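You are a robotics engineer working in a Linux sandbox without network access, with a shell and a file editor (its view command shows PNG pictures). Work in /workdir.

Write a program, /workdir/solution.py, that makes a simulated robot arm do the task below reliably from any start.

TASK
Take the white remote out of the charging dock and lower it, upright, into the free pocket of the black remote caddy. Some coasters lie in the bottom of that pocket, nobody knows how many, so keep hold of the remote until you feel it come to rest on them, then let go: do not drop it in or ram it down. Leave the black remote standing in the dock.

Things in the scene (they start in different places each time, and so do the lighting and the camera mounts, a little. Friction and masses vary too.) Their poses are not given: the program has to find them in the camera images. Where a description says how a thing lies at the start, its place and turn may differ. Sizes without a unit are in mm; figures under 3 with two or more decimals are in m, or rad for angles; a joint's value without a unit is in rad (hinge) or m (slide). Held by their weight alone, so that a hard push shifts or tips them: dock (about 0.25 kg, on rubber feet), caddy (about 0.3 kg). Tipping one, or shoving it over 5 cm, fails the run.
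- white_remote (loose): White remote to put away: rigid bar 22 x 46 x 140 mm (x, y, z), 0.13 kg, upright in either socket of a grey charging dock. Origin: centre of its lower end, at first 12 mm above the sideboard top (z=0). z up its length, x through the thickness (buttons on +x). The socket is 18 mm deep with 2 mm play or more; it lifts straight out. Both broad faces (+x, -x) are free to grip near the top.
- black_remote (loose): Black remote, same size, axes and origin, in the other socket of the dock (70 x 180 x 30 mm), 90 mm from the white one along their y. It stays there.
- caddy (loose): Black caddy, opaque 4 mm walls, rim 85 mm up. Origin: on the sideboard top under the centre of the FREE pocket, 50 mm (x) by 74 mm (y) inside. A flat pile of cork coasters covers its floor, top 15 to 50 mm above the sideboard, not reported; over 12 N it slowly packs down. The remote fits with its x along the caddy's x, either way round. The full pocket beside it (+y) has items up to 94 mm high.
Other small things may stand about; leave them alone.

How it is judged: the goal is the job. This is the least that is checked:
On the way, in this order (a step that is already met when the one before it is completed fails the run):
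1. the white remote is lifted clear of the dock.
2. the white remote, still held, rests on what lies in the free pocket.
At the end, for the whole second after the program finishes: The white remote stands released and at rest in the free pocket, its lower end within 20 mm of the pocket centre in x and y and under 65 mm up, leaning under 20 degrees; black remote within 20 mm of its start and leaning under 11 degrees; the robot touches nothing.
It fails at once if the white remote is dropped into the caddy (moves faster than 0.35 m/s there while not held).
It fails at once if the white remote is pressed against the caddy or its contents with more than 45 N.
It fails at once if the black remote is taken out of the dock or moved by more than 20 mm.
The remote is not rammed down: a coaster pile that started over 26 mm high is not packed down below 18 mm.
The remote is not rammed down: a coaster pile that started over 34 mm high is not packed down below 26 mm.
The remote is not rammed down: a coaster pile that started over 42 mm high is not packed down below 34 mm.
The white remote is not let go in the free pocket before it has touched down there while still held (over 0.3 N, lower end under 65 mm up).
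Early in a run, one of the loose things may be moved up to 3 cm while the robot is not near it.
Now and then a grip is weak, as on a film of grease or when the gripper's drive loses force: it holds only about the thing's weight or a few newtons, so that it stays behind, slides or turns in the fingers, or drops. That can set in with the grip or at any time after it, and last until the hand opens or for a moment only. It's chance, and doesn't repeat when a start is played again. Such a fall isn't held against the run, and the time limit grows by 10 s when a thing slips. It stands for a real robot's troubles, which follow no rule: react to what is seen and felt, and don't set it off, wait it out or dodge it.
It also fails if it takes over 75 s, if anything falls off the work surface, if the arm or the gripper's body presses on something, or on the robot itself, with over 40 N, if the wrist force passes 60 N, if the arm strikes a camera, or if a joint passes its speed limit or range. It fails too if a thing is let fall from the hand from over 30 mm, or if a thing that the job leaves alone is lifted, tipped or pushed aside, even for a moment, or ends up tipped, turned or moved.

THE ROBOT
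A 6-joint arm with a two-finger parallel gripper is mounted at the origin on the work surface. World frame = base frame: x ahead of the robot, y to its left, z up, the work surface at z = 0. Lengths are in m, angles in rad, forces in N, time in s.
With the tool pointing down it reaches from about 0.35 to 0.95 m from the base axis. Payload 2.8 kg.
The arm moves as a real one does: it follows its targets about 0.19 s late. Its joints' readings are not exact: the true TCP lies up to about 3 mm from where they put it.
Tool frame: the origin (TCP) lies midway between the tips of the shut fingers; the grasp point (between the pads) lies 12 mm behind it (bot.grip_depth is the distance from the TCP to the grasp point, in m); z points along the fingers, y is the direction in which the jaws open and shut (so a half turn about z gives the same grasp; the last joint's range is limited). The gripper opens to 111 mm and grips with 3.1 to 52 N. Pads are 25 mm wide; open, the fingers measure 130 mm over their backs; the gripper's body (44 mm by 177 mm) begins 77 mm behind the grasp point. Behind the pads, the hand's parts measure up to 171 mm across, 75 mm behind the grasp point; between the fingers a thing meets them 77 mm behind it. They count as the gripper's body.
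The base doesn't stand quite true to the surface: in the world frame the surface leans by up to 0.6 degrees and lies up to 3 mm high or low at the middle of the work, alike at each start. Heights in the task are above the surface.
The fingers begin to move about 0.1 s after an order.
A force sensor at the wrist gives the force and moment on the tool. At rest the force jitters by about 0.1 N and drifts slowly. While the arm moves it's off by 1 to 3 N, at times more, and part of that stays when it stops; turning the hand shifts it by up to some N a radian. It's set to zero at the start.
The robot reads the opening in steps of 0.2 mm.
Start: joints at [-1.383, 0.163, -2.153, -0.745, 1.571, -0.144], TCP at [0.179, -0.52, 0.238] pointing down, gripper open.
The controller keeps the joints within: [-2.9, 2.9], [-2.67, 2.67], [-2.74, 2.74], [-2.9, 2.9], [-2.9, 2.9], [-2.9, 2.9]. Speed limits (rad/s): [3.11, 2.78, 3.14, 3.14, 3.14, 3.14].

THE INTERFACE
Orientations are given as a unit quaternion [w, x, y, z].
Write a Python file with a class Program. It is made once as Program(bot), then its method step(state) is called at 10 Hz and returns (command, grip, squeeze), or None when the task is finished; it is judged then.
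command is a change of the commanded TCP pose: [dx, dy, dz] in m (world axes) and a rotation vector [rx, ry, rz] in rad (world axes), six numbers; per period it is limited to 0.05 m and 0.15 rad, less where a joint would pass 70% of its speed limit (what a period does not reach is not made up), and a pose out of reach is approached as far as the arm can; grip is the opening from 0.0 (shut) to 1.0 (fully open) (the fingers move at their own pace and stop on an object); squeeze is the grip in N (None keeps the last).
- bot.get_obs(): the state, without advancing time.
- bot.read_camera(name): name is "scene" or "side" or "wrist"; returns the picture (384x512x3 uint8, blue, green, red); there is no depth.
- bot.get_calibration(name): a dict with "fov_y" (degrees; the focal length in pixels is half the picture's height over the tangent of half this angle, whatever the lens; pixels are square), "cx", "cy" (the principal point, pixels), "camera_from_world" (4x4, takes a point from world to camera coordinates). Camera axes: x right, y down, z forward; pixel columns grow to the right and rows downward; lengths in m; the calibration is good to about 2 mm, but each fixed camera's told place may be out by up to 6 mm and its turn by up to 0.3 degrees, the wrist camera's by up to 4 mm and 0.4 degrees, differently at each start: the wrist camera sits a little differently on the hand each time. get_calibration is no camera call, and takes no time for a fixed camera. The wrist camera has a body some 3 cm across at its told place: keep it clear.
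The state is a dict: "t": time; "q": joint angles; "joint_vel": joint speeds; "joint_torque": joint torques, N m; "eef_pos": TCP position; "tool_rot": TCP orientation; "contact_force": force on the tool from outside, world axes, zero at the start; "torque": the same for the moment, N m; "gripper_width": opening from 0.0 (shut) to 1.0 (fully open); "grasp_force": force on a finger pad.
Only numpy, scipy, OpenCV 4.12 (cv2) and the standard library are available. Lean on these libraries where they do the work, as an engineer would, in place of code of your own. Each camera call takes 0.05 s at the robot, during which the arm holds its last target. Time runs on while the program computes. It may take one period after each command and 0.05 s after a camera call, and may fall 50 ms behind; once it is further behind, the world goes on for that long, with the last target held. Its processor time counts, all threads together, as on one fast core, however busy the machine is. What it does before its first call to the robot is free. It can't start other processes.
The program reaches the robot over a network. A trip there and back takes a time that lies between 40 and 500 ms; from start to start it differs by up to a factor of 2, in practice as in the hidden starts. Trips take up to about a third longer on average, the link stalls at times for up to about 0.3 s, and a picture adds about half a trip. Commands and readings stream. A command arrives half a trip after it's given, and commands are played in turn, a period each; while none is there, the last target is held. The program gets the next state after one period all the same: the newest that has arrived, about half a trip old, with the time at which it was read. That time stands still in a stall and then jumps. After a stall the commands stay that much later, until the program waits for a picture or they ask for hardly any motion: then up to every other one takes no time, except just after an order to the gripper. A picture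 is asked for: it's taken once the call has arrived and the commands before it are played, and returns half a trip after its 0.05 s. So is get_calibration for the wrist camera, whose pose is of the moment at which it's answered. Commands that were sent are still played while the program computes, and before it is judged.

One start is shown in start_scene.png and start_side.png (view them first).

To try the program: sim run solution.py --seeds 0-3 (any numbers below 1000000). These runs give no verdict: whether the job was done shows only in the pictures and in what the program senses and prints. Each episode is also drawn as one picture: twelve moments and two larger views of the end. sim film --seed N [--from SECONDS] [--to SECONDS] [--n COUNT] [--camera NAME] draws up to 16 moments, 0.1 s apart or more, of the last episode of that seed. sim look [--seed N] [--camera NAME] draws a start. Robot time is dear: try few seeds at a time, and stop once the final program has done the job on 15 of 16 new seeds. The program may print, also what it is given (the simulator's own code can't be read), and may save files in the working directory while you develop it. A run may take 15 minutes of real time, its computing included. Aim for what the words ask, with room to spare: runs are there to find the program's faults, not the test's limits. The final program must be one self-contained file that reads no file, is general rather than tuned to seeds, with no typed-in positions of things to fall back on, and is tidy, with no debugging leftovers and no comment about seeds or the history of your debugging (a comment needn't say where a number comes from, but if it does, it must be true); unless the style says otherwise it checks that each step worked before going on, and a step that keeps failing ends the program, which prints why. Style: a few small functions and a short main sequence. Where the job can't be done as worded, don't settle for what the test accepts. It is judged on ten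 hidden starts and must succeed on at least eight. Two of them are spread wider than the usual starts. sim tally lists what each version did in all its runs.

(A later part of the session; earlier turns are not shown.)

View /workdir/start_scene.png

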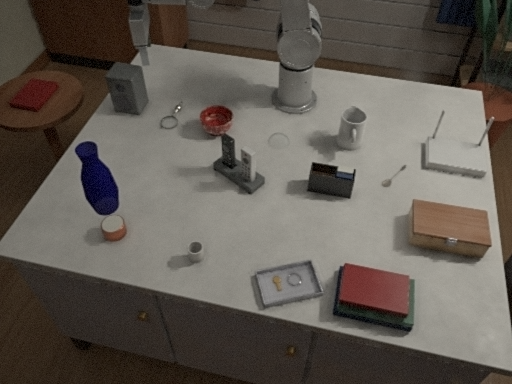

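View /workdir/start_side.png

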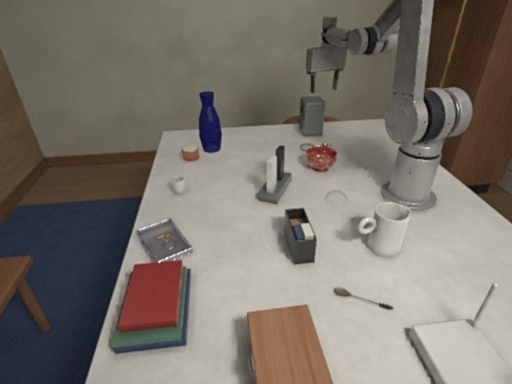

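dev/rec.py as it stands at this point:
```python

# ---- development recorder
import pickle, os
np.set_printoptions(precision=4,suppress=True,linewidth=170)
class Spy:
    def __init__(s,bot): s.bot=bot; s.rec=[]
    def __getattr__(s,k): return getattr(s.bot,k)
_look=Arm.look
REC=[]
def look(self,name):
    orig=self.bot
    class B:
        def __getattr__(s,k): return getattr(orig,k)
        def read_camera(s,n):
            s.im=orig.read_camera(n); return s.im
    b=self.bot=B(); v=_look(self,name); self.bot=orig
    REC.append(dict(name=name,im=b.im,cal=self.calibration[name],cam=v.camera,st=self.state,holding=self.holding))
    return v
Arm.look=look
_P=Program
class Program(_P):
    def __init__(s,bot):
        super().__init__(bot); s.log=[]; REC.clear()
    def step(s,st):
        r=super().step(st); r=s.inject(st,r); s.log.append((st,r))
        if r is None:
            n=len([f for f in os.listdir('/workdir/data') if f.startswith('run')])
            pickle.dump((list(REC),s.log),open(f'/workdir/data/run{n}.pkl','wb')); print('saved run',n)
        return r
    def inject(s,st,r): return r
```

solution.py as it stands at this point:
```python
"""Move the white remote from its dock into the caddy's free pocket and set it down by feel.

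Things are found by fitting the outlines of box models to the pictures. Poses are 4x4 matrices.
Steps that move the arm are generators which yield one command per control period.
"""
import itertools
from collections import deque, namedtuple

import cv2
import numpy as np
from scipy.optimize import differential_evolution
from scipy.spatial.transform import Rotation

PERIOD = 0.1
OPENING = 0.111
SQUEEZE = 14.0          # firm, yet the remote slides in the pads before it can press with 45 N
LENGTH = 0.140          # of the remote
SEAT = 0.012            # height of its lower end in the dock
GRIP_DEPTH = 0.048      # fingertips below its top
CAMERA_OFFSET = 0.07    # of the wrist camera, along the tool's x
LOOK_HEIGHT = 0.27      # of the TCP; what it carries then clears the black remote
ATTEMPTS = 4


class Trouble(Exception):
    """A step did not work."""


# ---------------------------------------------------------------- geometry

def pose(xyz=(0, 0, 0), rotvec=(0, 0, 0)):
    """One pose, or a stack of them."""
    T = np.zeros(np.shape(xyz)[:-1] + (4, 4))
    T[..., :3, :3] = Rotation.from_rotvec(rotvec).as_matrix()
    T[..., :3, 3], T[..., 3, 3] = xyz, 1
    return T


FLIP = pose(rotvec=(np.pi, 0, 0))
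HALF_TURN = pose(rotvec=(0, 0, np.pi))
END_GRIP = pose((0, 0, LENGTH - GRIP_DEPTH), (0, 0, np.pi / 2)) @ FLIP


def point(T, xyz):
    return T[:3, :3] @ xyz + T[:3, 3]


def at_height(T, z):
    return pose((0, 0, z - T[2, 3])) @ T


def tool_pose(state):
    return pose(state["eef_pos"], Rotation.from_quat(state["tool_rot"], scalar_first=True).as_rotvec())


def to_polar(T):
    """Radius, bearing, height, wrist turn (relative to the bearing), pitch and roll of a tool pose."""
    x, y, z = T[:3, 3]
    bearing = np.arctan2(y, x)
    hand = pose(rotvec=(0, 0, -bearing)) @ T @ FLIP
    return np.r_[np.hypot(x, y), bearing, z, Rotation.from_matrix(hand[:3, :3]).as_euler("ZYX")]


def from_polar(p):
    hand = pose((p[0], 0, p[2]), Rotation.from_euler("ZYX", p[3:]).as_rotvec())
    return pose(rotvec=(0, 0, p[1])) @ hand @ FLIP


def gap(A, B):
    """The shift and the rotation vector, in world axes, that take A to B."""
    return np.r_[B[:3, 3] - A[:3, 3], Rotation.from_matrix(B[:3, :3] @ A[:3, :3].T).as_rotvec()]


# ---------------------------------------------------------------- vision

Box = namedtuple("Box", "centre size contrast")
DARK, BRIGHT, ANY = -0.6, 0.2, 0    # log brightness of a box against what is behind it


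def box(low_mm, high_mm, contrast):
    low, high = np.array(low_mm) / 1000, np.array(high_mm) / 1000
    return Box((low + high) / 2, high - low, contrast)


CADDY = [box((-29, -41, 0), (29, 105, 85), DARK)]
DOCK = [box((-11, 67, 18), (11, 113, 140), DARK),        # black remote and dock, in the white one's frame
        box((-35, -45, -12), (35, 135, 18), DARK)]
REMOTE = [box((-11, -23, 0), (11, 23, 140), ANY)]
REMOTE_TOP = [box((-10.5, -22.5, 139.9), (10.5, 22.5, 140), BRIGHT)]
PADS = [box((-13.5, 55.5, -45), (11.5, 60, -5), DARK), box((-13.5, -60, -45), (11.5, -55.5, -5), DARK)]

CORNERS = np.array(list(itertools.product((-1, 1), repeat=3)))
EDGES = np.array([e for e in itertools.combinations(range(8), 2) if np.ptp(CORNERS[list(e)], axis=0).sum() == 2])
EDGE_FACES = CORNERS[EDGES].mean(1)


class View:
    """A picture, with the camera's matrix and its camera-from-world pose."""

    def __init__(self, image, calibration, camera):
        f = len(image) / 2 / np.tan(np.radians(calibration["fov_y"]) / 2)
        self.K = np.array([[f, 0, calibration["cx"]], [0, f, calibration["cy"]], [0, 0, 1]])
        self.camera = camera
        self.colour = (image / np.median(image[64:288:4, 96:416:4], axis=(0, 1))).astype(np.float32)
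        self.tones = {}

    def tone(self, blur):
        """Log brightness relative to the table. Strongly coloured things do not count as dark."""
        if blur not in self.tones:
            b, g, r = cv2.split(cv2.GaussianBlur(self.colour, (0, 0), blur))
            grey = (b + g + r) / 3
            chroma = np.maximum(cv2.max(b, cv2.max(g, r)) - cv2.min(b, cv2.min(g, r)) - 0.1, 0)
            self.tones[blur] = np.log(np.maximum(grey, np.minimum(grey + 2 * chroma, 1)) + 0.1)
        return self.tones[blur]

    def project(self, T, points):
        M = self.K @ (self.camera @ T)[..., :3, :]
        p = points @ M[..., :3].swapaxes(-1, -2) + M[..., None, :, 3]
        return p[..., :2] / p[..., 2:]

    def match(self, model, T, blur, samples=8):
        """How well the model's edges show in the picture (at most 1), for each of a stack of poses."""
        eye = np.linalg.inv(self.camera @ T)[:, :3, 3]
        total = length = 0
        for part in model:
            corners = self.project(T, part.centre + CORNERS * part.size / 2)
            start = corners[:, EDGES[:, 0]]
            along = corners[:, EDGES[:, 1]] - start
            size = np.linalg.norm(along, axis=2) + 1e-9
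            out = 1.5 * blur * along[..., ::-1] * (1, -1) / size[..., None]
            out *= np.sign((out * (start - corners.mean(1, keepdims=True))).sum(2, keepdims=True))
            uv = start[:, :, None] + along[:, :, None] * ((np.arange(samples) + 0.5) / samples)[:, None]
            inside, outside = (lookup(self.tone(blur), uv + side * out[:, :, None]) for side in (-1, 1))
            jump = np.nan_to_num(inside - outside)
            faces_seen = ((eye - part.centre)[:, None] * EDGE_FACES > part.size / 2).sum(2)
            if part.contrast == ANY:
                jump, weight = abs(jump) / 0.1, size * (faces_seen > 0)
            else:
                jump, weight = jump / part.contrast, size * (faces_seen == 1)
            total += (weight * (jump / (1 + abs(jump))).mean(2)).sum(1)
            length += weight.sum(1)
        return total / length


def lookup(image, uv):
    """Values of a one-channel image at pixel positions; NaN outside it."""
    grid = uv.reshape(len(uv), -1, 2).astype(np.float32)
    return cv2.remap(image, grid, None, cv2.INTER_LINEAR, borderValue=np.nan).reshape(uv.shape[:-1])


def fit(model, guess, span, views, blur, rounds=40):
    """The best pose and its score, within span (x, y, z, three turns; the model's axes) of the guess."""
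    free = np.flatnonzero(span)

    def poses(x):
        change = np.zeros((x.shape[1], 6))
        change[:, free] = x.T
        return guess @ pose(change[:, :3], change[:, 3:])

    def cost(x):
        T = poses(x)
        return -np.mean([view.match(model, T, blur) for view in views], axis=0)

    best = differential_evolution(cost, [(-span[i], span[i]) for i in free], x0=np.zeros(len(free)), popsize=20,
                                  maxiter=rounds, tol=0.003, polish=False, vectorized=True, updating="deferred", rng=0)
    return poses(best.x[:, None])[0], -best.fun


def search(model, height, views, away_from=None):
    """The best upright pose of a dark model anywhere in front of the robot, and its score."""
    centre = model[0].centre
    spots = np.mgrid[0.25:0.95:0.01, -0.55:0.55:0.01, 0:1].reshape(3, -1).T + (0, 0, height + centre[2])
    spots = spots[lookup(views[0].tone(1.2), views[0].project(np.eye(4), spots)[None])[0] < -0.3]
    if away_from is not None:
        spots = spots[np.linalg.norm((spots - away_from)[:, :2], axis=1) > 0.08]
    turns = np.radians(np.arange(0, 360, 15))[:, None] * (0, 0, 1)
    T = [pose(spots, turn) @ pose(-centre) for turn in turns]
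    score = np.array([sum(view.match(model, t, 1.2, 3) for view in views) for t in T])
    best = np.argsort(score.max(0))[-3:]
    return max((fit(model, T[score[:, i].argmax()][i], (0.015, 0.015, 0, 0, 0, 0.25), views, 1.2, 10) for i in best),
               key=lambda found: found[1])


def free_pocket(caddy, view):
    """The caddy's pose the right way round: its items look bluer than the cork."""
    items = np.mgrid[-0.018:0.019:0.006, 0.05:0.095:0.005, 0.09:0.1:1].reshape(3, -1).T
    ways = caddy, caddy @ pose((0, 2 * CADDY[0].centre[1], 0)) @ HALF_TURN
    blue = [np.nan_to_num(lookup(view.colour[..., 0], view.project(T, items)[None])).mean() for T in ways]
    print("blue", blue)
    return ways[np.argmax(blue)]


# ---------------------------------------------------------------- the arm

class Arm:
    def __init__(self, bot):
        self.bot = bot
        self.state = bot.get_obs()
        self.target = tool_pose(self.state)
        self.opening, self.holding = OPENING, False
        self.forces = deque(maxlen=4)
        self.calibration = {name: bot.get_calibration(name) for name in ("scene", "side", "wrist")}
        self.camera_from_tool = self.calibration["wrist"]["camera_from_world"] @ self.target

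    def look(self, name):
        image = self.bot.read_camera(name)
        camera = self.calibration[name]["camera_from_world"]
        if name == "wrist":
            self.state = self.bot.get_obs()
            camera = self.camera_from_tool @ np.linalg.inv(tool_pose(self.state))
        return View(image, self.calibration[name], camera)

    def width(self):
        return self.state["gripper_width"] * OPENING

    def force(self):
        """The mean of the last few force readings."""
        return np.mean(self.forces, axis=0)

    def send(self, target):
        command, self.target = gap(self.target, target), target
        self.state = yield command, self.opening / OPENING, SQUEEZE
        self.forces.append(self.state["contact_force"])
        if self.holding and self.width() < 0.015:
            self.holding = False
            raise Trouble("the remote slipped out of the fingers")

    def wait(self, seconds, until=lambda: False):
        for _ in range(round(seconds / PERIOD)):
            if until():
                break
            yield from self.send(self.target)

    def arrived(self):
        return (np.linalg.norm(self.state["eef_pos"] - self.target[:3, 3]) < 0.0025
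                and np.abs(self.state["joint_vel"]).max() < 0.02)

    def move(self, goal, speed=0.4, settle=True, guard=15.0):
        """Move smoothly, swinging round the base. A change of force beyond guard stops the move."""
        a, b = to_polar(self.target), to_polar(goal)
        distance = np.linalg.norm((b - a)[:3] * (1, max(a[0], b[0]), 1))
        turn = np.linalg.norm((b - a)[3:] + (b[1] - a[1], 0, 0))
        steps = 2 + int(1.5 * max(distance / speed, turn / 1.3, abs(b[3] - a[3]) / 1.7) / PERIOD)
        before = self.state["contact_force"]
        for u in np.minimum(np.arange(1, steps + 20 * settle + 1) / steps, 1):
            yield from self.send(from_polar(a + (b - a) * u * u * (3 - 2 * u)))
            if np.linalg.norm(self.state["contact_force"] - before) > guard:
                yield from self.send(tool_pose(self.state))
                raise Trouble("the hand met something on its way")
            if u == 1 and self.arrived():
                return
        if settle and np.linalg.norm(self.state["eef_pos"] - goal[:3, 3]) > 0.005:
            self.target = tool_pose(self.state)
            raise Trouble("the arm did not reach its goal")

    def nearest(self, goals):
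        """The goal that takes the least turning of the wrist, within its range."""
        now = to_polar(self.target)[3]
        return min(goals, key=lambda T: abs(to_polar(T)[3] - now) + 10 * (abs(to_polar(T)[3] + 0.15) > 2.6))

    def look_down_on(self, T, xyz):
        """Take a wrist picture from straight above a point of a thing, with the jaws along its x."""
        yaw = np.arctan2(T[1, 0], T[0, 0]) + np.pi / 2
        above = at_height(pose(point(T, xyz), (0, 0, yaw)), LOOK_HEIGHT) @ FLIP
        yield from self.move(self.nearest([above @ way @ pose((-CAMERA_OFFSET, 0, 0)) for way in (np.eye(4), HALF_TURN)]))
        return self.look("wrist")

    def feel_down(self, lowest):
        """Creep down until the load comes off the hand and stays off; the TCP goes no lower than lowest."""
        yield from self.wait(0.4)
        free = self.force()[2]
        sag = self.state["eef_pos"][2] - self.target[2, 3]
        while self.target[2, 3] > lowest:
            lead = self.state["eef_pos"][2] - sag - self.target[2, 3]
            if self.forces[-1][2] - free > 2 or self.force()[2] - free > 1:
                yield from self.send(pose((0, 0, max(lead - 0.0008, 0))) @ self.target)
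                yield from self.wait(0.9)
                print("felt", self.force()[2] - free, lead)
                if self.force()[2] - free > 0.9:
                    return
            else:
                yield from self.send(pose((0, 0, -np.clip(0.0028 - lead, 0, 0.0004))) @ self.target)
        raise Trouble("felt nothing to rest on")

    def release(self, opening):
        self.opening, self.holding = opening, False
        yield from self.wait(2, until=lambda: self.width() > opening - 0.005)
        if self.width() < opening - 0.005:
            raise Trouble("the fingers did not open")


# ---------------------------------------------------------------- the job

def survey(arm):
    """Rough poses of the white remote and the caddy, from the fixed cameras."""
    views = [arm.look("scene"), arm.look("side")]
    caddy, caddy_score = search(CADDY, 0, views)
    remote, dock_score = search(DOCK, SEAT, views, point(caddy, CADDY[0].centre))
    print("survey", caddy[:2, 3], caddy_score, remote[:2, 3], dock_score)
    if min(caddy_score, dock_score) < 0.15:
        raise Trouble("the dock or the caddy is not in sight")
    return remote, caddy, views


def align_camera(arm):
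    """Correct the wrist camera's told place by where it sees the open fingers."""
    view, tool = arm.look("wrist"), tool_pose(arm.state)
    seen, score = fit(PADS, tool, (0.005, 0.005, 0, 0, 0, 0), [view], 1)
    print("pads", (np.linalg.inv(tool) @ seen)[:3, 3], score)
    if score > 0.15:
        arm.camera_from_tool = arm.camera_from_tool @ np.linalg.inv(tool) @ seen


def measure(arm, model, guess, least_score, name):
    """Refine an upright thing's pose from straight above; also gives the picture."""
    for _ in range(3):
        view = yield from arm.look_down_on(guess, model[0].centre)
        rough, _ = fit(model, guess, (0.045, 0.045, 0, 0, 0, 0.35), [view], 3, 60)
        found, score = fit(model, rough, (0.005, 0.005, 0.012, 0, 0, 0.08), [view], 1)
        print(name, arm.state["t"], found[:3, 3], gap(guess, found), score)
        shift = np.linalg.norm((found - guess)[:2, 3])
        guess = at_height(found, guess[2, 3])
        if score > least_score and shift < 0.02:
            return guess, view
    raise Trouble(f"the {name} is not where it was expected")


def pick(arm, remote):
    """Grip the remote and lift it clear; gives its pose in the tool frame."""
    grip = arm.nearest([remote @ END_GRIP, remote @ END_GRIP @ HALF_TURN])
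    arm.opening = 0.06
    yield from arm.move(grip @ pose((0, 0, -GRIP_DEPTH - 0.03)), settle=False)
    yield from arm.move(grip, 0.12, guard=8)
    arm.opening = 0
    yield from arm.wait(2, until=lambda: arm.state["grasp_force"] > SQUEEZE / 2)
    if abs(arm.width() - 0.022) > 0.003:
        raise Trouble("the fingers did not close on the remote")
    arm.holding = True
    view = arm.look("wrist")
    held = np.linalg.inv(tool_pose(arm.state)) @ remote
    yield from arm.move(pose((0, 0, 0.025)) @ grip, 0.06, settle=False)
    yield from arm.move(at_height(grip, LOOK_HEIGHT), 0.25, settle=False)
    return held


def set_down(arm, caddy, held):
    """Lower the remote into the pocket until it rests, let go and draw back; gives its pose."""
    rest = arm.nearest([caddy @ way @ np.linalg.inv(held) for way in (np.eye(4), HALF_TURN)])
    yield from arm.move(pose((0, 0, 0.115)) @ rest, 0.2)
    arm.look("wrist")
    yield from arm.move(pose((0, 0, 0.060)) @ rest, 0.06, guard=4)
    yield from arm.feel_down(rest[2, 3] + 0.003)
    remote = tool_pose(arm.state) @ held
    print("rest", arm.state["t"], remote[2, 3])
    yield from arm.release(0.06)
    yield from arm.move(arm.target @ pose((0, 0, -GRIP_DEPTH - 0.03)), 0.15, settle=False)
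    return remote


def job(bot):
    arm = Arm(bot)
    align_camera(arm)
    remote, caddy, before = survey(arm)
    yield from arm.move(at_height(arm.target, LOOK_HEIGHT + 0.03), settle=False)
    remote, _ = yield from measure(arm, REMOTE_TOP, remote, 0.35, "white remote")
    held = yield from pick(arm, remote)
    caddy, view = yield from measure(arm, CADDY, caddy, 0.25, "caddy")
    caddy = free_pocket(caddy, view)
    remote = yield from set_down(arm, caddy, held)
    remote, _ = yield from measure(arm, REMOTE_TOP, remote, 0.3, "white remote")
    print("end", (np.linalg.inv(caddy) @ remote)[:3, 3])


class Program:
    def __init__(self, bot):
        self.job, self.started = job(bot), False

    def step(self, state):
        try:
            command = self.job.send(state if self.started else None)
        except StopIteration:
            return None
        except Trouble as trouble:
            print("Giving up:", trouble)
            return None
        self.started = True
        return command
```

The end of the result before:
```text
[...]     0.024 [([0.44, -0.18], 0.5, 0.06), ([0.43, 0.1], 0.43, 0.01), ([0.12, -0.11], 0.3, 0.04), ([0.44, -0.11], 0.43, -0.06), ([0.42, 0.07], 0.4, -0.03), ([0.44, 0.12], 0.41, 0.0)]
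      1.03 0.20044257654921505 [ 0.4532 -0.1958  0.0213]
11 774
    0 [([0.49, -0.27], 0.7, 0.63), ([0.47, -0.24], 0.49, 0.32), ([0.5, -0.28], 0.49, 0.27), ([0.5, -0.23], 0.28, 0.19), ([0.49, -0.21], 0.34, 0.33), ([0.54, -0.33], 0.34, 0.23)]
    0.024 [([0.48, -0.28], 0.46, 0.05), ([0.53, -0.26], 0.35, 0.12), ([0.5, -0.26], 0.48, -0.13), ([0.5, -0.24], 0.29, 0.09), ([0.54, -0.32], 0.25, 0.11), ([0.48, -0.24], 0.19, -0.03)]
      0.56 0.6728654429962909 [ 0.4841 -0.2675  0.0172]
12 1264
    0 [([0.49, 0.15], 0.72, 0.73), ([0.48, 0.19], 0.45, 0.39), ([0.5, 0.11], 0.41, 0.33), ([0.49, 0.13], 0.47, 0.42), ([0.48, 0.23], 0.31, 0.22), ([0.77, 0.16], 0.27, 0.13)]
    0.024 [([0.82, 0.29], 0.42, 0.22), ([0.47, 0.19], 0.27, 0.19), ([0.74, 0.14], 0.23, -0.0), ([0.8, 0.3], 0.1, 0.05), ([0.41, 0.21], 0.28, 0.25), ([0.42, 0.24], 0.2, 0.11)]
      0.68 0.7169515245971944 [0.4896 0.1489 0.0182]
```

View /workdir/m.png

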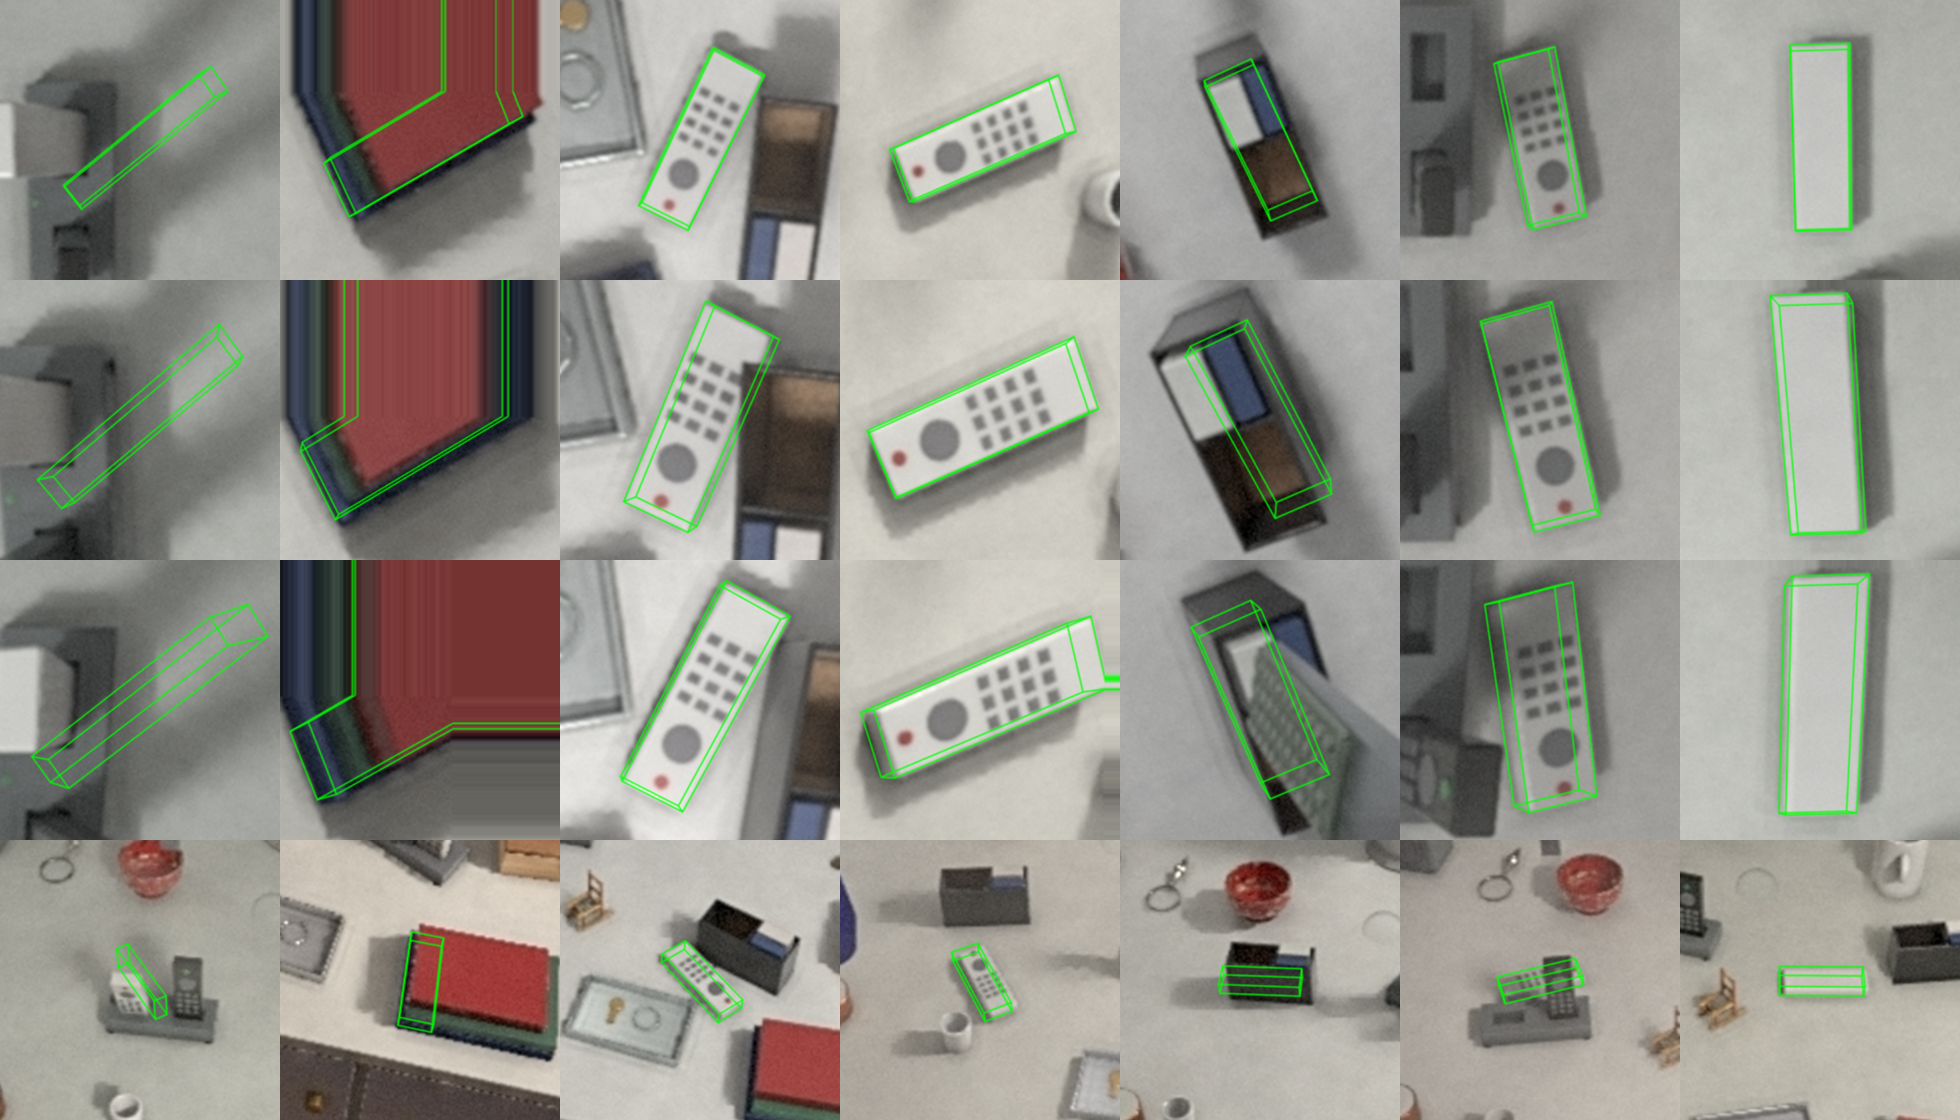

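```bash
cd /workdir; cp solution.py dev/v1.py; cat > solution.py <<'E'
"""Move the white remote from its dock into the caddy's free pocket and set it down by feel.

Things are found by fitting the edges of box models to the pictures. Poses are 4x4 matrices.
Steps that move the arm are generators which yield one command per control period.
"""
import itertools
from collections import deque, namedtuple

import cv2
import numpy as np
from scipy.optimize import differential_evolution
from scipy.spatial.transform import Rotation

PERIOD = 0.1
OPENING = 0.111
LIGHT = 4.0                 # squeeze at which the remote slides in the pads before the coasters pack down
FIRM = 30.0                 # squeeze for holding it level
SIZE = np.array([0.022, 0.046, 0.140])      # of the remote
SEAT = 0.012                # height of its lower end in the dock
GRIP_DEPTH = 0.048          # of the fingertips below its top
RIM, HIGHEST_PILE = 0.085, 0.050
CAMERA_OFFSET = 0.07        # of the wrist camera, along the tool's x
TRAVEL_HEIGHT = 0.285       # of the TCP; what it carries then clears the black remote
ATTEMPTS = 4


class Trouble(Exception):
    """A step did not work."""


# ---------------------------------------------------------------- geometry

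def pose(xyz=(0, 0, 0), rotvec=(0, 0, 0)):
    """One pose, or a stack of them."""
    T = np.zeros(np.shape(xyz)[:-1] + (4, 4))
    T[..., :3, :3] = Rotation.from_rotvec(rotvec).as_matrix()
    T[..., :3, 3], T[..., 3, 3] = xyz, 1
    return T


FLIP = pose(rotvec=(np.pi, 0, 0))
HALF_TURN = pose(rotvec=(0, 0, np.pi))
LYING = pose(rotvec=(0, -np.pi / 2, 0))     # a remote with its x up
# Tool poses in the remote's frame: on its end, and slanting onto it when it lies.
END_GRIP = pose((0, 0, SIZE[2] - GRIP_DEPTH), (0, 0, np.pi / 2)) @ FLIP
SLANT_GRIP = pose((0.004, 0, 0.112), (0, np.pi / 4, 0)) @ FLIP


def grid(*ranges):
    """All points of a grid, given the values along each axis."""
    return np.stack(np.meshgrid(*ranges), axis=-1).reshape(-1, len(ranges))


def transform(T, points):
    return points @ T[:3, :3].T + T[:3, 3]


def at_height(T, z):
    return pose((0, 0, z - T[2, 3])) @ T


def tool_pose(state):
    return pose(state["eef_pos"], Rotation.from_quat(state["tool_rot"], scalar_first=True).as_rotvec())


def gap(A, B):
    """The shift and the rotation vector, in world axes, that take A to B."""
    return np.r_[B[:3, 3] - A[:3, 3], Rotation.from_matrix(B[:3, :3] @ A[:3, :3].T).as_rotvec()]


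def to_polar(T):
    """Radius, bearing, height, wrist turn (from the bearing), pitch and roll of a tool pose."""
    x, y, z = T[:3, 3]
    bearing = np.arctan2(y, x)
    hand = pose(rotvec=(0, 0, -bearing)) @ T @ FLIP
    return np.r_[np.hypot(x, y), bearing, z, Rotation.from_matrix(hand[:3, :3]).as_euler("ZYX")]


def from_polar(p):
    hand = pose((p[0], 0, p[2]), Rotation.from_euler("ZYX", p[3:]).as_rotvec())
    return pose(rotvec=(0, 0, p[1])) @ hand @ FLIP


# ---------------------------------------------------------------- vision

Box = namedtuple("Box", "centre size contrast")
DARK, BRIGHT, PALE, ANY = -0.6, 0.2, 0.08, 0    # log brightness of a box against what is behind it


def box(low_mm, high_mm, contrast):
    low, high = np.array(low_mm) / 1000, np.array(high_mm) / 1000
    return Box((low + high) / 2, high - low, contrast)


CADDY = [box((-29, -41, 0), (29, 105, 85), DARK)]
# In the white remote's frame: the black remote with the dock, and the white one's own faces.
DOCK = [box((-11, 67, 18), (11, 113, 140), DARK), box((-35, -45, -12), (35, 135, 18), DARK)]
TOP = [box((-10.5, -22.5, 139.9), (10.5, 22.5, 140), BRIGHT)]
STANDING = TOP + [box((-10.5, -22.5, 40), (10.5, 22.5, 140), ANY)]
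FACE = [box((10.9, -22.5, 0.5), (11, 22.5, 139.5), PALE)]
# In the tool frame: the open pads, and the side of a held remote that faces the wrist camera.
PADS = [box((-11.5, 55.5, -45), (13.5, 60, -5), DARK), box((-11.5, -60, -45), (13.5, -55.5, -5), DARK)]
HELD_SIDE = [box((22.9, -10.5, -48), (23, 10.5, 92), ANY)]

CORNERS = np.array(list(itertools.product((-1, 1), repeat=3)))
EDGES = np.array([(i, j) for i, j in itertools.combinations(range(8), 2) if sum(CORNERS[i] != CORNERS[j]) == 1])
EDGE_FACES = CORNERS[EDGES].mean(1)


def lookup(image, uv):
    """Values of a one-channel image at a stack of lists of pixel positions; NaN outside it."""
    flat = uv.reshape(len(uv), -1, 2).astype(np.float32)
    return cv2.remap(image, flat, None, cv2.INTER_LINEAR, borderValue=np.nan).reshape(uv.shape[:-1])


class View:
    """A picture, scaled so that the table is about 1, with its camera's matrix and camera-from-world pose."""

    def __init__(self, image, calibration, camera):
        f = len(image) / 2 / np.tan(np.radians(calibration["fov_y"]) / 2)
        self.K = np.array([[f, 0, calibration["cx"]], [0, f, calibration["cy"]], [0, 0, 1]])
        self.camera = camera
        self.colour = (image / np.median(image[64:288:4, 96:416:4], axis=(0, 1))).astype(np.float32)
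        self.tones = {}

    def tone(self, blur):
        """Log brightness, in which strongly coloured things do not count as dark."""
        if blur not in self.tones:
            b, g, r = cv2.split(cv2.GaussianBlur(self.colour, (0, 0), blur))
            grey = (b + g + r) / 3
            chroma = np.maximum(np.ptp([b, g, r], axis=0) - 0.1, 0)
            self.tones[blur] = np.log(np.maximum(grey, np.minimum(grey + 2 * chroma, 1)) + 0.1)
        return self.tones[blur]

    def project(self, T, points):
        M = self.K @ (self.camera @ T)[..., :3, :]
        p = points @ M[..., :3].swapaxes(-1, -2) + M[..., None, :, 3]
        return p[..., :2] / p[..., 2:]

    def read(self, image, points):
        """Values of an image of this view at world points."""
        return lookup(image, self.project(np.eye(4), points)[:, None])[:, 0]

    def match(self, model, T, blur, samples=8):
        """How well the model's edges show in the picture (at most 1), for each of a stack of poses."""
        eye = np.linalg.inv(self.camera @ T)[:, :3, 3]
        total = length = 0
        for part in model:
            corners = self.project(T, part.centre + CORNERS * part.size / 2)
            start = corners[:, EDGES[:, 0]]
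            along = corners[:, EDGES[:, 1]] - start
            size = np.linalg.norm(along, axis=2) + 1e-9
            out = 1.5 * blur * along[..., ::-1] * (1, -1) / size[..., None]
            out *= np.sign((out * (start - corners.mean(1, keepdims=True))).sum(2, keepdims=True))
            uv = start[:, :, None] + along[:, :, None] * ((np.arange(samples) + 0.5) / samples)[:, None]
            inside, outside = (lookup(self.tone(blur), uv + side * out[:, :, None]) for side in (-1, 1))
            jump = np.nan_to_num(inside - outside) / (part.contrast or 0.15)
            strength = (jump / (1 + abs(jump))).mean(2)
            faces_seen = ((eye - part.centre)[:, None] * EDGE_FACES > part.size / 2).sum(2)
            if part.contrast == ANY:
                strength, weight = abs(strength), size * (faces_seen > 0)
            else:
                weight = size * (faces_seen == 1)
            total += (weight * strength).sum(1)
            length += weight.sum(1)
        return total / length


def fit(model, guess, span, views, blur, rounds=40):
    """The best pose and its score, within span (x, y, z, three turns; the model's axes) of the guess."""
    free = np.flatnonzero(span)

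    def poses(x):
        change = np.zeros((x.shape[1], 6))
        change[:, free] = x.T
        return guess @ pose(change[:, :3], change[:, 3:])

    def cost(x):
        T = poses(x)
        return -np.mean([view.match(model, T, blur) for view in views], axis=0)

    best = differential_evolution(cost, [(-span[i], span[i]) for i in free], x0=np.zeros(len(free)),
                                  popsize=20, maxiter=rounds, tol=0.003, polish=False,
                                  vectorized=True, updating="deferred", rng=0)
    return poses(best.x[:, None])[0], -best.fun


def search(model, rest, spots, degrees, span, views):
    """The best pose and its score, trying the model's first box at every spot and turn about the vertical."""
    if not len(spots):
        return rest, 0
    T = [pose(spots, (0, 0, turn)) @ rest @ pose(-model[0].centre) for turn in np.radians(degrees)]
    score = np.array([sum(view.match(model, t, 1.3, 3) for view in views) for t in T])
    found = [fit(model, T[score[:, i].argmax()][i], span, views, 1.3, 10) for i in np.argsort(score.max(0))[-4:]]
    return max(found, key=lambda candidate: candidate[1])


def table_spots(step, z):
    return grid(np.arange(0.25, 0.95, step), np.arange(-0.55, 0.55, step), [z])


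def find_dark(model, height, views, away_from=(0, 0, 0)):
    """A dark upright thing anywhere in front of the robot."""
    spots = table_spots(0.01, height + model[0].centre[2])
    dark = views[0].read(views[0].tone(1.3), spots) < -0.3
    apart = np.linalg.norm((spots - away_from)[:, :2], axis=1) > 0.08
    found, score = search(model, np.eye(4), spots[dark & apart], range(0, 360, 15), (0.015, 0.015, 0, 0, 0, 0.25), views)
    if score < 0.12:
        raise Trouble("the dock or the caddy is not in sight")
    return found


def find_lying(view, now, before):
    """A remote lying flat in a wrist view, where the fixed views have changed; gives its score too."""
    spots = table_spots(0.006, SIZE[0])
    changed = np.zeros(len(spots), bool)
    for new, old in zip(now, before):
        change = new.tone(1) - old.tone(1)
        detail = cv2.dilate(abs(change - cv2.GaussianBlur(change, (0, 0), 6)), np.ones((9, 9)))
        changed |= new.read(detail, spots) > 0.08
    pale = view.read(cv2.dilate(view.tone(1), np.ones((9, 9))), spots) > -0.2
    return search(FACE, LYING, spots[changed & pale], range(0, 180, 6), (0.008, 0.008, 0.008, 0.1, 0, 0), [view])


def right_way_up(remote, view, dropped_at):
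    """A lying remote's pose with its z towards the red button or, face down, away from where it fell."""
    ways = remote, remote @ pose((0, 0, SIZE[2])) @ FLIP
    button = grid([SIZE[0] / 2], np.linspace(-0.006, 0.006, 7), np.linspace(0.12, 0.134, 8))
    redness = cv2.GaussianBlur(view.colour[..., 2] - view.colour[..., 1], (0, 0), 1.5)
    red = [np.nan_to_num(view.read(redness, transform(T, button))).max() for T in ways]
    if abs(red[0] - red[1]) > 0.1:
        return ways[np.argmax(red)]
    print("The remote lies face down: taking the end nearer to where it fell for its lower one.")
    return min(ways, key=lambda T: np.linalg.norm((T[:3, 3] - dropped_at)[:2]))


def free_pocket(caddy, view):
    """The caddy's pose the right way round: the full pocket's items look bluer than the cork."""
    ways = caddy, caddy @ pose((0, 2 * CADDY[0].centre[1], 0)) @ HALF_TURN
    items = grid(np.linspace(-0.018, 0.018, 7), np.linspace(0.05, 0.09, 9), [0.09])
    return max(ways, key=lambda T: np.nan_to_num(view.read(view.colour[..., 0], transform(T, items))).mean())


def clear_place(view):
    """Where on the table to lay the remote, side on to the robot, with room for the slanting hand."""
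    edges = cv2.morphologyEx(cv2.GaussianBlur(view.colour, (0, 0), 1.5), cv2.MORPH_GRADIENT, np.ones((5, 5))).max(2)
    area = grid([-SIZE[0] / 2], np.arange(-0.12, 0.125, 0.01), np.arange(-0.03, 0.27, 0.01))
    area = area[(abs(area[:, 1]) < 0.07) | (area[:, 2] > 0.12)]
    places = np.array([pose(rotvec=(0, 0, bearing)) @ pose((radius, 0, SIZE[0] / 2), (0, 0, turn)) @ LYING
                       for radius, bearing, turn in grid(np.arange(0.45, 0.76, 0.03), np.arange(-0.6, 0.61, 0.06),
                                                         np.radians([-110, -90, -65, 65, 90, 110]))])
    clutter = np.clip(np.nan_to_num(lookup(edges, view.project(places, area)), nan=1) - 0.15, 0, 0.3).mean(1)
    if clutter.min() > 0.01:
        raise Trouble("there is no clear place to lay the remote")
    return places[clutter.argmin()]


def room(tool, things):
    """The least distance from a hand opened round the remote's width to the things: (model, pose) pairs."""
    fingers = grid([-0.013, 0.013], [-0.046, -0.035, 0.035, 0.046], np.linspace(-0.08, 0, 5))
    body = grid([-0.022, 0, 0.022], np.linspace(-0.089, 0.089, 12), [-0.087])
    hand = transform(tool, np.r_[fingers, body])
    return min((abs(transform(np.linalg.inv(T), hand) - part.centre) - part.size / 2).max(1).min()
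               for model, T in things for part in model)


# ---------------------------------------------------------------- the arm

class Arm:
    def __init__(self, bot):
        self.bot = bot
        self.state = bot.get_obs()
        self.target = tool_pose(self.state)
        self.opening, self.squeeze = OPENING, LIGHT
        self.held = None                    # the remote's pose in the tool frame, while it is gripped
        self.last_known = deque(maxlen=5)   # its latest poses in the world
        self.lifts = deque(maxlen=4)        # the latest upward forces on the tool
        self.calibration = {name: bot.get_calibration(name) for name in ("scene", "side", "wrist")}
        self.camera_from_tool = self.calibration["wrist"]["camera_from_world"] @ self.target

    def look(self, name):
        image = self.bot.read_camera(name)
        camera = self.calibration[name]["camera_from_world"]
        if name == "wrist":
            self.state = self.bot.get_obs()
            camera = self.camera_from_tool @ np.linalg.inv(tool_pose(self.state))
        return View(image, self.calibration[name], camera)

    def width(self):
        return self.state["gripper_width"] * OPENING

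    def send(self, target):
        command, self.target = gap(self.target, target), target
        self.state = yield command, self.opening / OPENING, self.squeeze
        self.lifts.append(self.state["contact_force"][2])
        if self.held is not None:
            self.last_known.append(tool_pose(self.state) @ self.held)
            if self.width() < 0.015:
                self.held = None
                raise Trouble("the remote slipped out of the fingers")

    def wait(self, seconds, until=lambda: False):
        for _ in range(round(seconds / PERIOD)):
            if until():
                break
            yield from self.send(self.target)

    def move(self, goal, speed=0.4, settle=True, guard=15.0):
        """Move smoothly, swinging round the base. A change of force beyond guard stops the move."""
        a, b = to_polar(self.target), to_polar(goal)
        distance = np.linalg.norm((b - a)[:3] * (1, max(a[0], b[0]), 1))
        turn = np.linalg.norm((b - a)[3:] + (b[1] - a[1], 0, 0))
        steps = 1 + int(1.5 * max(distance / speed, turn / 1.3, abs(b[3] - a[3]) / 1.7) / PERIOD)
        before = self.state["contact_force"]
        for u in np.minimum(np.arange(1, steps + 20 * settle + 1) / steps, 1):
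            yield from self.send(from_polar(a + (b - a) * u * u * (3 - 2 * u)))
            if np.linalg.norm(self.state["contact_force"] - before) > guard:
                yield from self.send(tool_pose(self.state))
                raise Trouble("the hand met something on its way")
            error = np.linalg.norm(self.state["eef_pos"] - goal[:3, 3])
            if u == 1 and error < 0.0025 and abs(self.state["joint_vel"]).max() < 0.025:
                return
        if settle and error > 0.005:
            self.target = tool_pose(self.state)
            raise Trouble("the arm did not reach its goal")

    def rise(self):
        yield from self.move(at_height(self.target, max(self.target[2, 3], TRAVEL_HEIGHT)), 0.3, settle=False)

    def descend_to(self, goal, settle=True):
        """Travel to above the goal, then go down to it."""
        yield from self.move(at_height(goal, TRAVEL_HEIGHT), settle=False)
        yield from self.move(goal, 0.3, settle)

    def nearest(self, *goals):
        """The goal that takes the least turning of the wrist, within its range."""
        now = to_polar(self.target)[3]
        return min(goals, key=lambda T: abs(to_polar(T)[3] - now) + 10 * (abs(to_polar(T)[3]) > 2.4))

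    def look_down_on(self, xyz, axis, aside=0.0):
        """Take a wrist picture from above a point, or from aside of that, with the tool's x along a level axis."""
        above = pose((*xyz[:2], TRAVEL_HEIGHT), (0, 0, np.arctan2(axis[1], axis[0]))) @ pose((0, aside, 0)) @ FLIP
        back = pose((-CAMERA_OFFSET, 0, 0))
        yield from self.move(self.nearest(above @ back, above @ HALF_TURN @ back))
        return self.look("wrist")

    def feel_down(self, slow_below, lowest, creep):
        """Lower what is held until it rests; gives the TCP's height at the touch."""
        yield from self.wait(0.4)
        free = np.mean(self.lifts)
        while True:
            height, at_end = self.state["eef_pos"][2], self.target[2, 3] <= lowest
            if self.lifts[-1] - free > 2.5 or at_end:
                yield from self.wait(0.8)
                # A weak grip passes on little more than the loss of the remote's weight.
                if min(self.lifts) - free > (0.7 if at_end else 2):
                    return height
                if at_end:
                    raise Trouble("felt nothing for the remote to rest on")
            speed = creep if self.target[2, 3] < slow_below else 0.03
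            # The target must not run far ahead of the readings when the link stalls.
            lead = self.state["eef_pos"][2] - self.target[2, 3]
            step = np.clip(0.002 + 0.7 * speed - lead, 0, speed * PERIOD)
            yield from self.send(pose((0, 0, -step)) @ self.target)

    def release(self):
        """Let go and draw the fingers back off the remote."""
        self.opening, self.held = min(self.width() + 0.024, OPENING), None
        yield from self.wait(2, until=lambda: self.width() > self.opening - 0.005)
        if self.width() < self.opening - 0.005:
            raise Trouble("the fingers did not open")
        yield from self.move(self.target @ pose((0, 0, -0.07)), 0.15, settle=False)
        yield from self.rise()


# ---------------------------------------------------------------- the job

def align_camera(arm):
    """Correct the wrist camera's told place by where it sees the open fingers."""
    view, tool = arm.look("wrist"), tool_pose(arm.state)
    seen, score = fit(PADS, tool, (0.005, 0.005, 0, 0, 0, 0), [view], 1)
    if score > 0.15:
        arm.camera_from_tool = arm.camera_from_tool @ np.linalg.inv(tool) @ seen


def measure(arm, model, guess, least_score, name):
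    """Refine an upright thing's pose from straight above; gives the picture too."""
    for _ in range(3):
        view = yield from arm.look_down_on(transform(guess, model[0].centre), guess[:, 1])
        rough, _ = fit(model, guess, (0.045, 0.045, 0, 0, 0, 0.35), [view], 3, 60)
        found, score = fit(model, rough, (0.005, 0.005, 0.015, 0, 0, 0.08), [view], 1)
        shift = np.linalg.norm((found - guess)[:2, 3])
        guess = at_height(found, guess[2, 3])
        if score > least_score and shift < 0.038:
            return guess, view
    raise Trouble(f"the {name} is not where it was expected")


def measure_caddy(arm, guess):
    return free_pocket(*(yield from measure(arm, CADDY, guess, 0.3, "caddy")))


def pick(arm, remote, grip, squeeze):
    """Grip the remote with the tool at grip, draw it out along the fingers and lift it."""
    across = abs(remote[:3, :3].T @ grip[:3, 1]) @ SIZE
    arm.last_known.extend([remote] * arm.last_known.maxlen)
    arm.opening, arm.squeeze = across + 0.024, squeeze
    yield from arm.descend_to(grip @ pose((0, 0, -0.075)), settle=False)
    yield from arm.move(grip, 0.1, guard=8)
    arm.opening = 0
    yield from arm.wait(2, until=lambda: arm.state["grasp_force"] > 0.8 * squeeze)
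    if abs(arm.width() - across) > 0.003 or arm.state["grasp_force"] < squeeze / 2:
        raise Trouble("the fingers have no hold on the remote")
    arm.held = np.linalg.inv(tool_pose(arm.state)) @ remote
    yield from arm.move(grip @ pose((0, 0, -0.085)), 0.12, settle=False)
    yield from arm.rise()


def pick_standing(arm, remote):
    yield from pick(arm, remote, arm.nearest(remote @ END_GRIP, remote @ END_GRIP @ HALF_TURN), LIGHT)


def pick_lying(arm, remote, things, place):
    """Carry a lying remote to a clear place, and take it there at a slant so that it can be stood up."""
    grips = [remote @ pose((0, 0, along), (0, np.pi / 2, 0)) @ FLIP for along in (0.07, 0.05, 0.09, 0.03, 0.11)]
    grip = max(grips, key=lambda T: min(room(T, things), 0.008))
    if room(grip, things) < 0.001:
        raise Trouble("there is no room for the hand where the remote lies")
    yield from pick(arm, remote, arm.nearest(grip, grip @ HALF_TURN), FIRM)
    rest = place @ np.linalg.inv(arm.held)
    yield from arm.descend_to(pose((0, 0, 0.025)) @ rest)
    yield from arm.feel_down(rest[2, 3] + 0.008, rest[2, 3] - 0.01, 0.003)
    yield from arm.release()
    yield from pick(arm, place, place @ SLANT_GRIP, FIRM)


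def find_again(arm, before):
    """The remote's pose after a slip: lying flat nearby, or standing more or less where it left the hand."""
    last = arm.last_known[0]
    radius, bearing = to_polar(last)[:2]
    arm.opening = OPENING
    yield from arm.move(from_polar((radius - 0.03, bearing, 0.48, 0, 0, 0)))
    high = arm.look("wrist")
    remote, score = find_lying(high, [arm.look("scene"), arm.look("side")], before)
    if score > 0.5:
        view = yield from arm.look_down_on(transform(remote, FACE[0].centre), remote[:, 1])
        remote, score = fit(FACE, remote, (0.012, 0.01, 0.01, 0.1, 0, 0), [high, view], 1)
        if score > 0.55:
            return at_height(right_way_up(remote, view, last[:3, 3]), SIZE[0] / 2)
    views = [high]
    for aside in (-0.07, 0.07):
        views.append((yield from arm.look_down_on(last[:3, 3], last[:, 1], aside)))
    upright = pose((*last[:2, 3], 0.028), (0, 0, np.arctan2(-last[0, 1], last[1, 1])))
    rough, _ = fit(STANDING, upright, (0.035, 0.035, 0.028, 0.4, 0.6, 0.4), views, 2, 90)
    remote, score = fit(STANDING, rough, (0.005, 0.005, 0.005, 0.05, 0.05, 0.08), views, 1)
    if score < 0.4:
        raise Trouble("the remote is neither standing nor lying flat near where it was lost")
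    return remote


def check_hold(arm):
    """See whether the remote has slid or turned in an end grip, and allow for it."""
    view, tool = arm.look("wrist"), tool_pose(arm.state)
    seen, score = fit(HELD_SIDE, tool @ pose((0, 0, 0.014)), (0.002, 0.002, 0.026, 0, 0.25, 0), [view], 1, 80)
    held = np.linalg.inv(tool) @ seen @ np.linalg.inv(END_GRIP)
    shift = held[:3, 3] - arm.held[:3, 3]
    if score > 0.45 and (abs(shift[0]) > 0.004 or abs(shift[2]) > 0.008):
        print(f"The remote's lower end has moved {1000 * np.linalg.norm(shift):.0f} mm in the hand.")
        arm.held = held


def set_down(arm, caddy):
    """Lower the remote into the pocket until it rests there, and let go."""
    def hover():
        above = pose((0, 0, RIM + 0.045)) @ caddy
        return arm.nearest(above @ np.linalg.inv(arm.held), above @ HALF_TURN @ np.linalg.inv(arm.held))

    yield from arm.descend_to(hover())
    if arm.squeeze == LIGHT:
        check_hold(arm)
        yield from arm.move(hover(), 0.1)
    arm.squeeze = LIGHT
    reach = arm.target[2, 3] - (arm.target @ arm.held)[2, 3]    # from the TCP down to the remote's lower end
    touch = yield from arm.feel_down(HIGHEST_PILE + 0.012 + reach, RIM + 0.012, 0.008)
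    if touch - reach > RIM - 0.012:
        raise Trouble("the remote caught on the rim")
    yield from arm.release()
    top, _ = yield from measure(arm, TOP, at_height(caddy, touch - reach), 0.45, "remote")
    if abs((np.linalg.inv(caddy) @ top)[:2, 3]).max() > 0.018:
        raise Trouble("the remote does not stand upright in the pocket")
    print(f"The remote stands in the pocket, on about {1000 * (touch - reach):.0f} mm of coasters.")


def job(bot):
    arm = Arm(bot)
    align_camera(arm)
    before = [arm.look("scene"), arm.look("side")]
    caddy = find_dark(CADDY, 0, before)
    socket = find_dark(DOCK, SEAT, before, away_from=transform(caddy, CADDY[0].centre))
    yield from arm.rise()
    socket, _ = yield from measure(arm, TOP, socket, 0.45, "remote")
    for attempt in range(ATTEMPTS):
        try:
            yield from arm.rise()
            if arm.held is None:
                remote = (yield from find_again(arm, before)) if attempt else socket
                if remote[2, 2] > 0.5:
                    yield from pick_standing(arm, remote)
                else:
                    caddy = yield from measure_caddy(arm, caddy)
                    yield from pick_lying(arm, remote, [(DOCK, socket), (CADDY, caddy)], clear_place(before[0]))
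            if arm.width() < SIZE[:2].mean():   # in a slant grip the remote hides the caddy from the camera
                caddy = yield from measure_caddy(arm, caddy)
            return (yield from set_down(arm, caddy))
        except Trouble as trouble:
            print(f"Attempt {attempt + 1} failed at {arm.state['t']:.1f} s: {trouble}.")
            if arm.held is None:
                arm.opening = max(arm.opening, arm.width() + 0.01)
    yield from arm.rise()
    raise Trouble(f"{ATTEMPTS} attempts have failed")


class Program:
    def __init__(self, bot):
        self.job, self.started = job(bot), False

    def step(self, state):
        try:
            command = self.job.send(state if self.started else None)
        except StopIteration:
            return None
        except Trouble as trouble:
            print(f"Giving up: {trouble}.")
            return None
        self.started = True
        return command
E
python3 - <<'E'
s=open('/workdir/dev/rec.py').read()
s=s.replace("holding=self.holding","holding=self.held is not None")
s+='''
_fit=fit
def fit(model,guess,span,views,blur,rounds=40):
    T,sc=_fit(model,guess,span,views,blur,rounds)
    if rounds>10: print('  fit',[k for k,v in globals().items() if v is model][0],T[:3,3],gap(np.eye(4),np.linalg.inv(guess)@T),round(sc,2))
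    return T,sc
'''
open('/workdir/dev/rec.py','w').write(s)
E
cat solution.py dev/rec.py > dev/run.py; sim run dev/run.py --seeds 18-21
```

```text
seed 18: ran (27.31 s, 0.33 s of it while the program computed)
  peaks (forces smoothed over 0.04 s; joint_speed as a share of its limit): {'wrist_N': 8.3, 'joint_speed': 0.3}
  printed:
      fit PADS [ 0.1778 -0.5178  0.2378] [-0.0021  0.0006  0.      0.     -0.      0.    ] 0.18
      fit TOP [ 0.5561 -0.1005  0.012 ] [ 0.0056  0.0101  0.      0.      0.     -0.0308] 0.7
      fit TOP [ 0.556  -0.1006  0.0152] [0.0001 0.0002 0.0032 0.     0.     0.0019] 0.67
      fit CADDY [0.4463 0.1832 0.    ] [-0.0018  0.02    0.      0.      0.     -0.0295] 0.42
      fit CADDY [ 0.4478  0.1807 -0.0076] [ 0.0014 -0.0025 -0.0076  0.      0.      0.0066] 0.43
      fit HELD_SIDE [0.4476 0.1798 0.2311] [ 0.      0.0004 -0.0221  0.      0.0091  0.    ] 0.55
    The remote's lower end has moved 9 mm in the hand.
      fit TOP [0.4501 0.1826 0.0481] [ 0.0024  0.0018  0.      0.      0.     -0.0009] 0.85
      fit TOP [0.4501 0.1819 0.0569] [-0.     -0.0007  0.0087  0.      0.      0.0034] 0.83
    The remote stands in the pocket, on about 48 mm of coasters.
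    saved run 13
seed 19: ran (27.24 s, 0.65 s of it while the program computed)
  peaks (forces smoothed over 0.04 s; joint_speed as a share of its limit): {'wrist_N': 8.27, 'joint_speed': 0.32}
  printed:
      fit PADS [ 0.1798 -0.5183  0.2378] [-0.001  -0.0012  0.     -0.     -0.     -0.    ] 0.29
      fit TOP [ 0.4237 -0.1444  0.012 ] [ 0.0001  0.0074  0.      0.      0.     -0.0032] 0.71
      fit TOP [ 0.4238 -0.1446  0.0155] [-0.0003  0.0001  0.0035  0.      0.     -0.0282] 0.68
      fit CADDY [0.4315 0.3279 0.    ] [0.0161 0.0062 0.     0.     0.     0.0058] 0.51
      fit CADDY [ 0.4327  0.3271 -0.0083] [ 0.0013 -0.0008 -0.0083  0.      0.      0.0068] 0.49
      fit HELD_SIDE [0.4331 0.3269 0.2186] [-0.0002  0.0001 -0.0097 -0.     -0.0002 -0.    ] 0.62
      fit TOP [0.4355 0.3264 0.0317] [ 0.0027 -0.0008  0.      0.      0.      0.0071] 0.81
      fit TOP [0.4357 0.3264 0.038 ] [ 0.0003 -0.      0.0063  0.      0.     -0.0046] 0.78
    The remote stands in the pocket, on about 32 mm of coasters.
    saved run 15
seed 20: ran (30.73 s, 0.52 s of it while the program computed)
  peaks (forces smoothed over 0.04 s; joint_speed as a share of its limit): {'wrist_N': 8.05, 'joint_speed': 0.31}
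  printed:
      fit PADS [ 0.178  -0.5203  0.2378] [ 0.0004  0.0013  0.      0.     -0.     -0.    ] 0.22
      fit TOP [ 0.4212 -0.3032  0.012 ] [-0.0054  0.0023  0.      0.      0.      0.0144] 0.71
      fit TOP [ 0.4214 -0.3036  0.016 ] [ 0.0002 -0.0004  0.004   0.      0.     -0.0171] 0.68
      fit CADDY [0.5466 0.075  0.    ] [-0.0154 -0.0191  0.      0.      0.      0.0065] 0.47
      fit CADDY [ 0.5481  0.0728 -0.007 ] [ 0.0005 -0.0026 -0.007   0.      0.     -0.0024] 0.47
      fit HELD_SIDE [0.5489 0.0726 0.2259] [-0.0004 -0.0006 -0.0164 -0.      0.022   0.    ] 0.62
      fit TOP [0.5509 0.0718 0.014 ] [ 0.0022 -0.002   0.      0.      0.      0.0034] 0.82
      fit TOP [0.5508 0.0722 0.0266] [ 0.0001  0.0004  0.0127  0.      0.     -0.0026] 0.79
    The remote stands in the pocket, on about 14 mm of coasters.
    saved run 14
seed 21: ran (50.54 s, 1.38 s of it while the program computed)
  peaks (forces smoothed over 0.04 s; joint_speed as a share of its limit): {'wrist_N': 8.17, 'joint_speed': 0.38}
  printed:
      fit PADS [ 0.1786 -0.5215  0.2379] [ 0.0016  0.0011  0.     -0.     -0.     -0.    ] 0.23
      fit TOP [0.591  0.1848 0.012 ] [ 0.0039 -0.0051  0.      0.      0.     -0.0414] 0.72
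      fit TOP [0.5906 0.1846 0.0143] [-0.0003 -0.0003  0.0023  0.      0.      0.0148] 0.69
    Attempt 1 failed at 11.3 s: the remote slipped out of the fingers.
      fit FACE [ 0.6607 -0.1803  0.0241] [ 0.0077  0.0046 -0.004   0.0324  0.     -0.    ] 0.29
      fit STANDING [0.5892 0.1833 0.0044] [ 0.0024  0.0006 -0.0236 -0.0069  0.0096  0.0102] 0.6
      fit STANDING [0.5892 0.1819 0.0064] [ 0.0005 -0.0013  0.002  -0.0089 -0.0057 -0.022 ] 0.56
      fit CADDY [ 0.6495 -0.181   0.    ] [-0.0255  0.0308  0.      0.      0.     -0.0264] 0.44
      fit CADDY [ 0.6507 -0.1819 -0.013 ] [-0.0014  0.0006 -0.013   0.      0.     -0.0124] 0.44
      fit CADDY [ 0.6499 -0.1804  0.    ] [ 0.0012 -0.0012  0.      0.      0.      0.0142] 0.49
      fit CADDY [ 0.6504 -0.1805 -0.0147] [-0.0005 -0.0001 -0.0147  0.      0.     -0.0136] 0.47
      fit HELD_SIDE [ 0.6301 -0.2409  0.2322] [ 0.0004 -0.0007 -0.0233 -0.      0.0289 -0.    ] 0.62
    The remote's lower end has moved 10 mm in the hand.
      fit TOP [ 0.6326 -0.2431  0.0244] [ 0.0022 -0.001   0.      0.      0.      0.0144] 0.82
      fit TOP [ 0.6327 -0.2437  0.0318] [ 0.0002 -0.0006  0.0073  0.      0.     -0.0099] 0.81
    The remote stands in the pocket, on about 24 mm of coasters.
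    saved run 16
seed 18 drawn, picture: /workdir/pics/film_21_18.png
seed 19 drawn, picture: /workdir/pics/film_21_19.png
seed 20 drawn, picture: /workdir/pics/film_21_20.png
seed 21 drawn, picture: /workdir/pics/film_21_21.png
4 run
```

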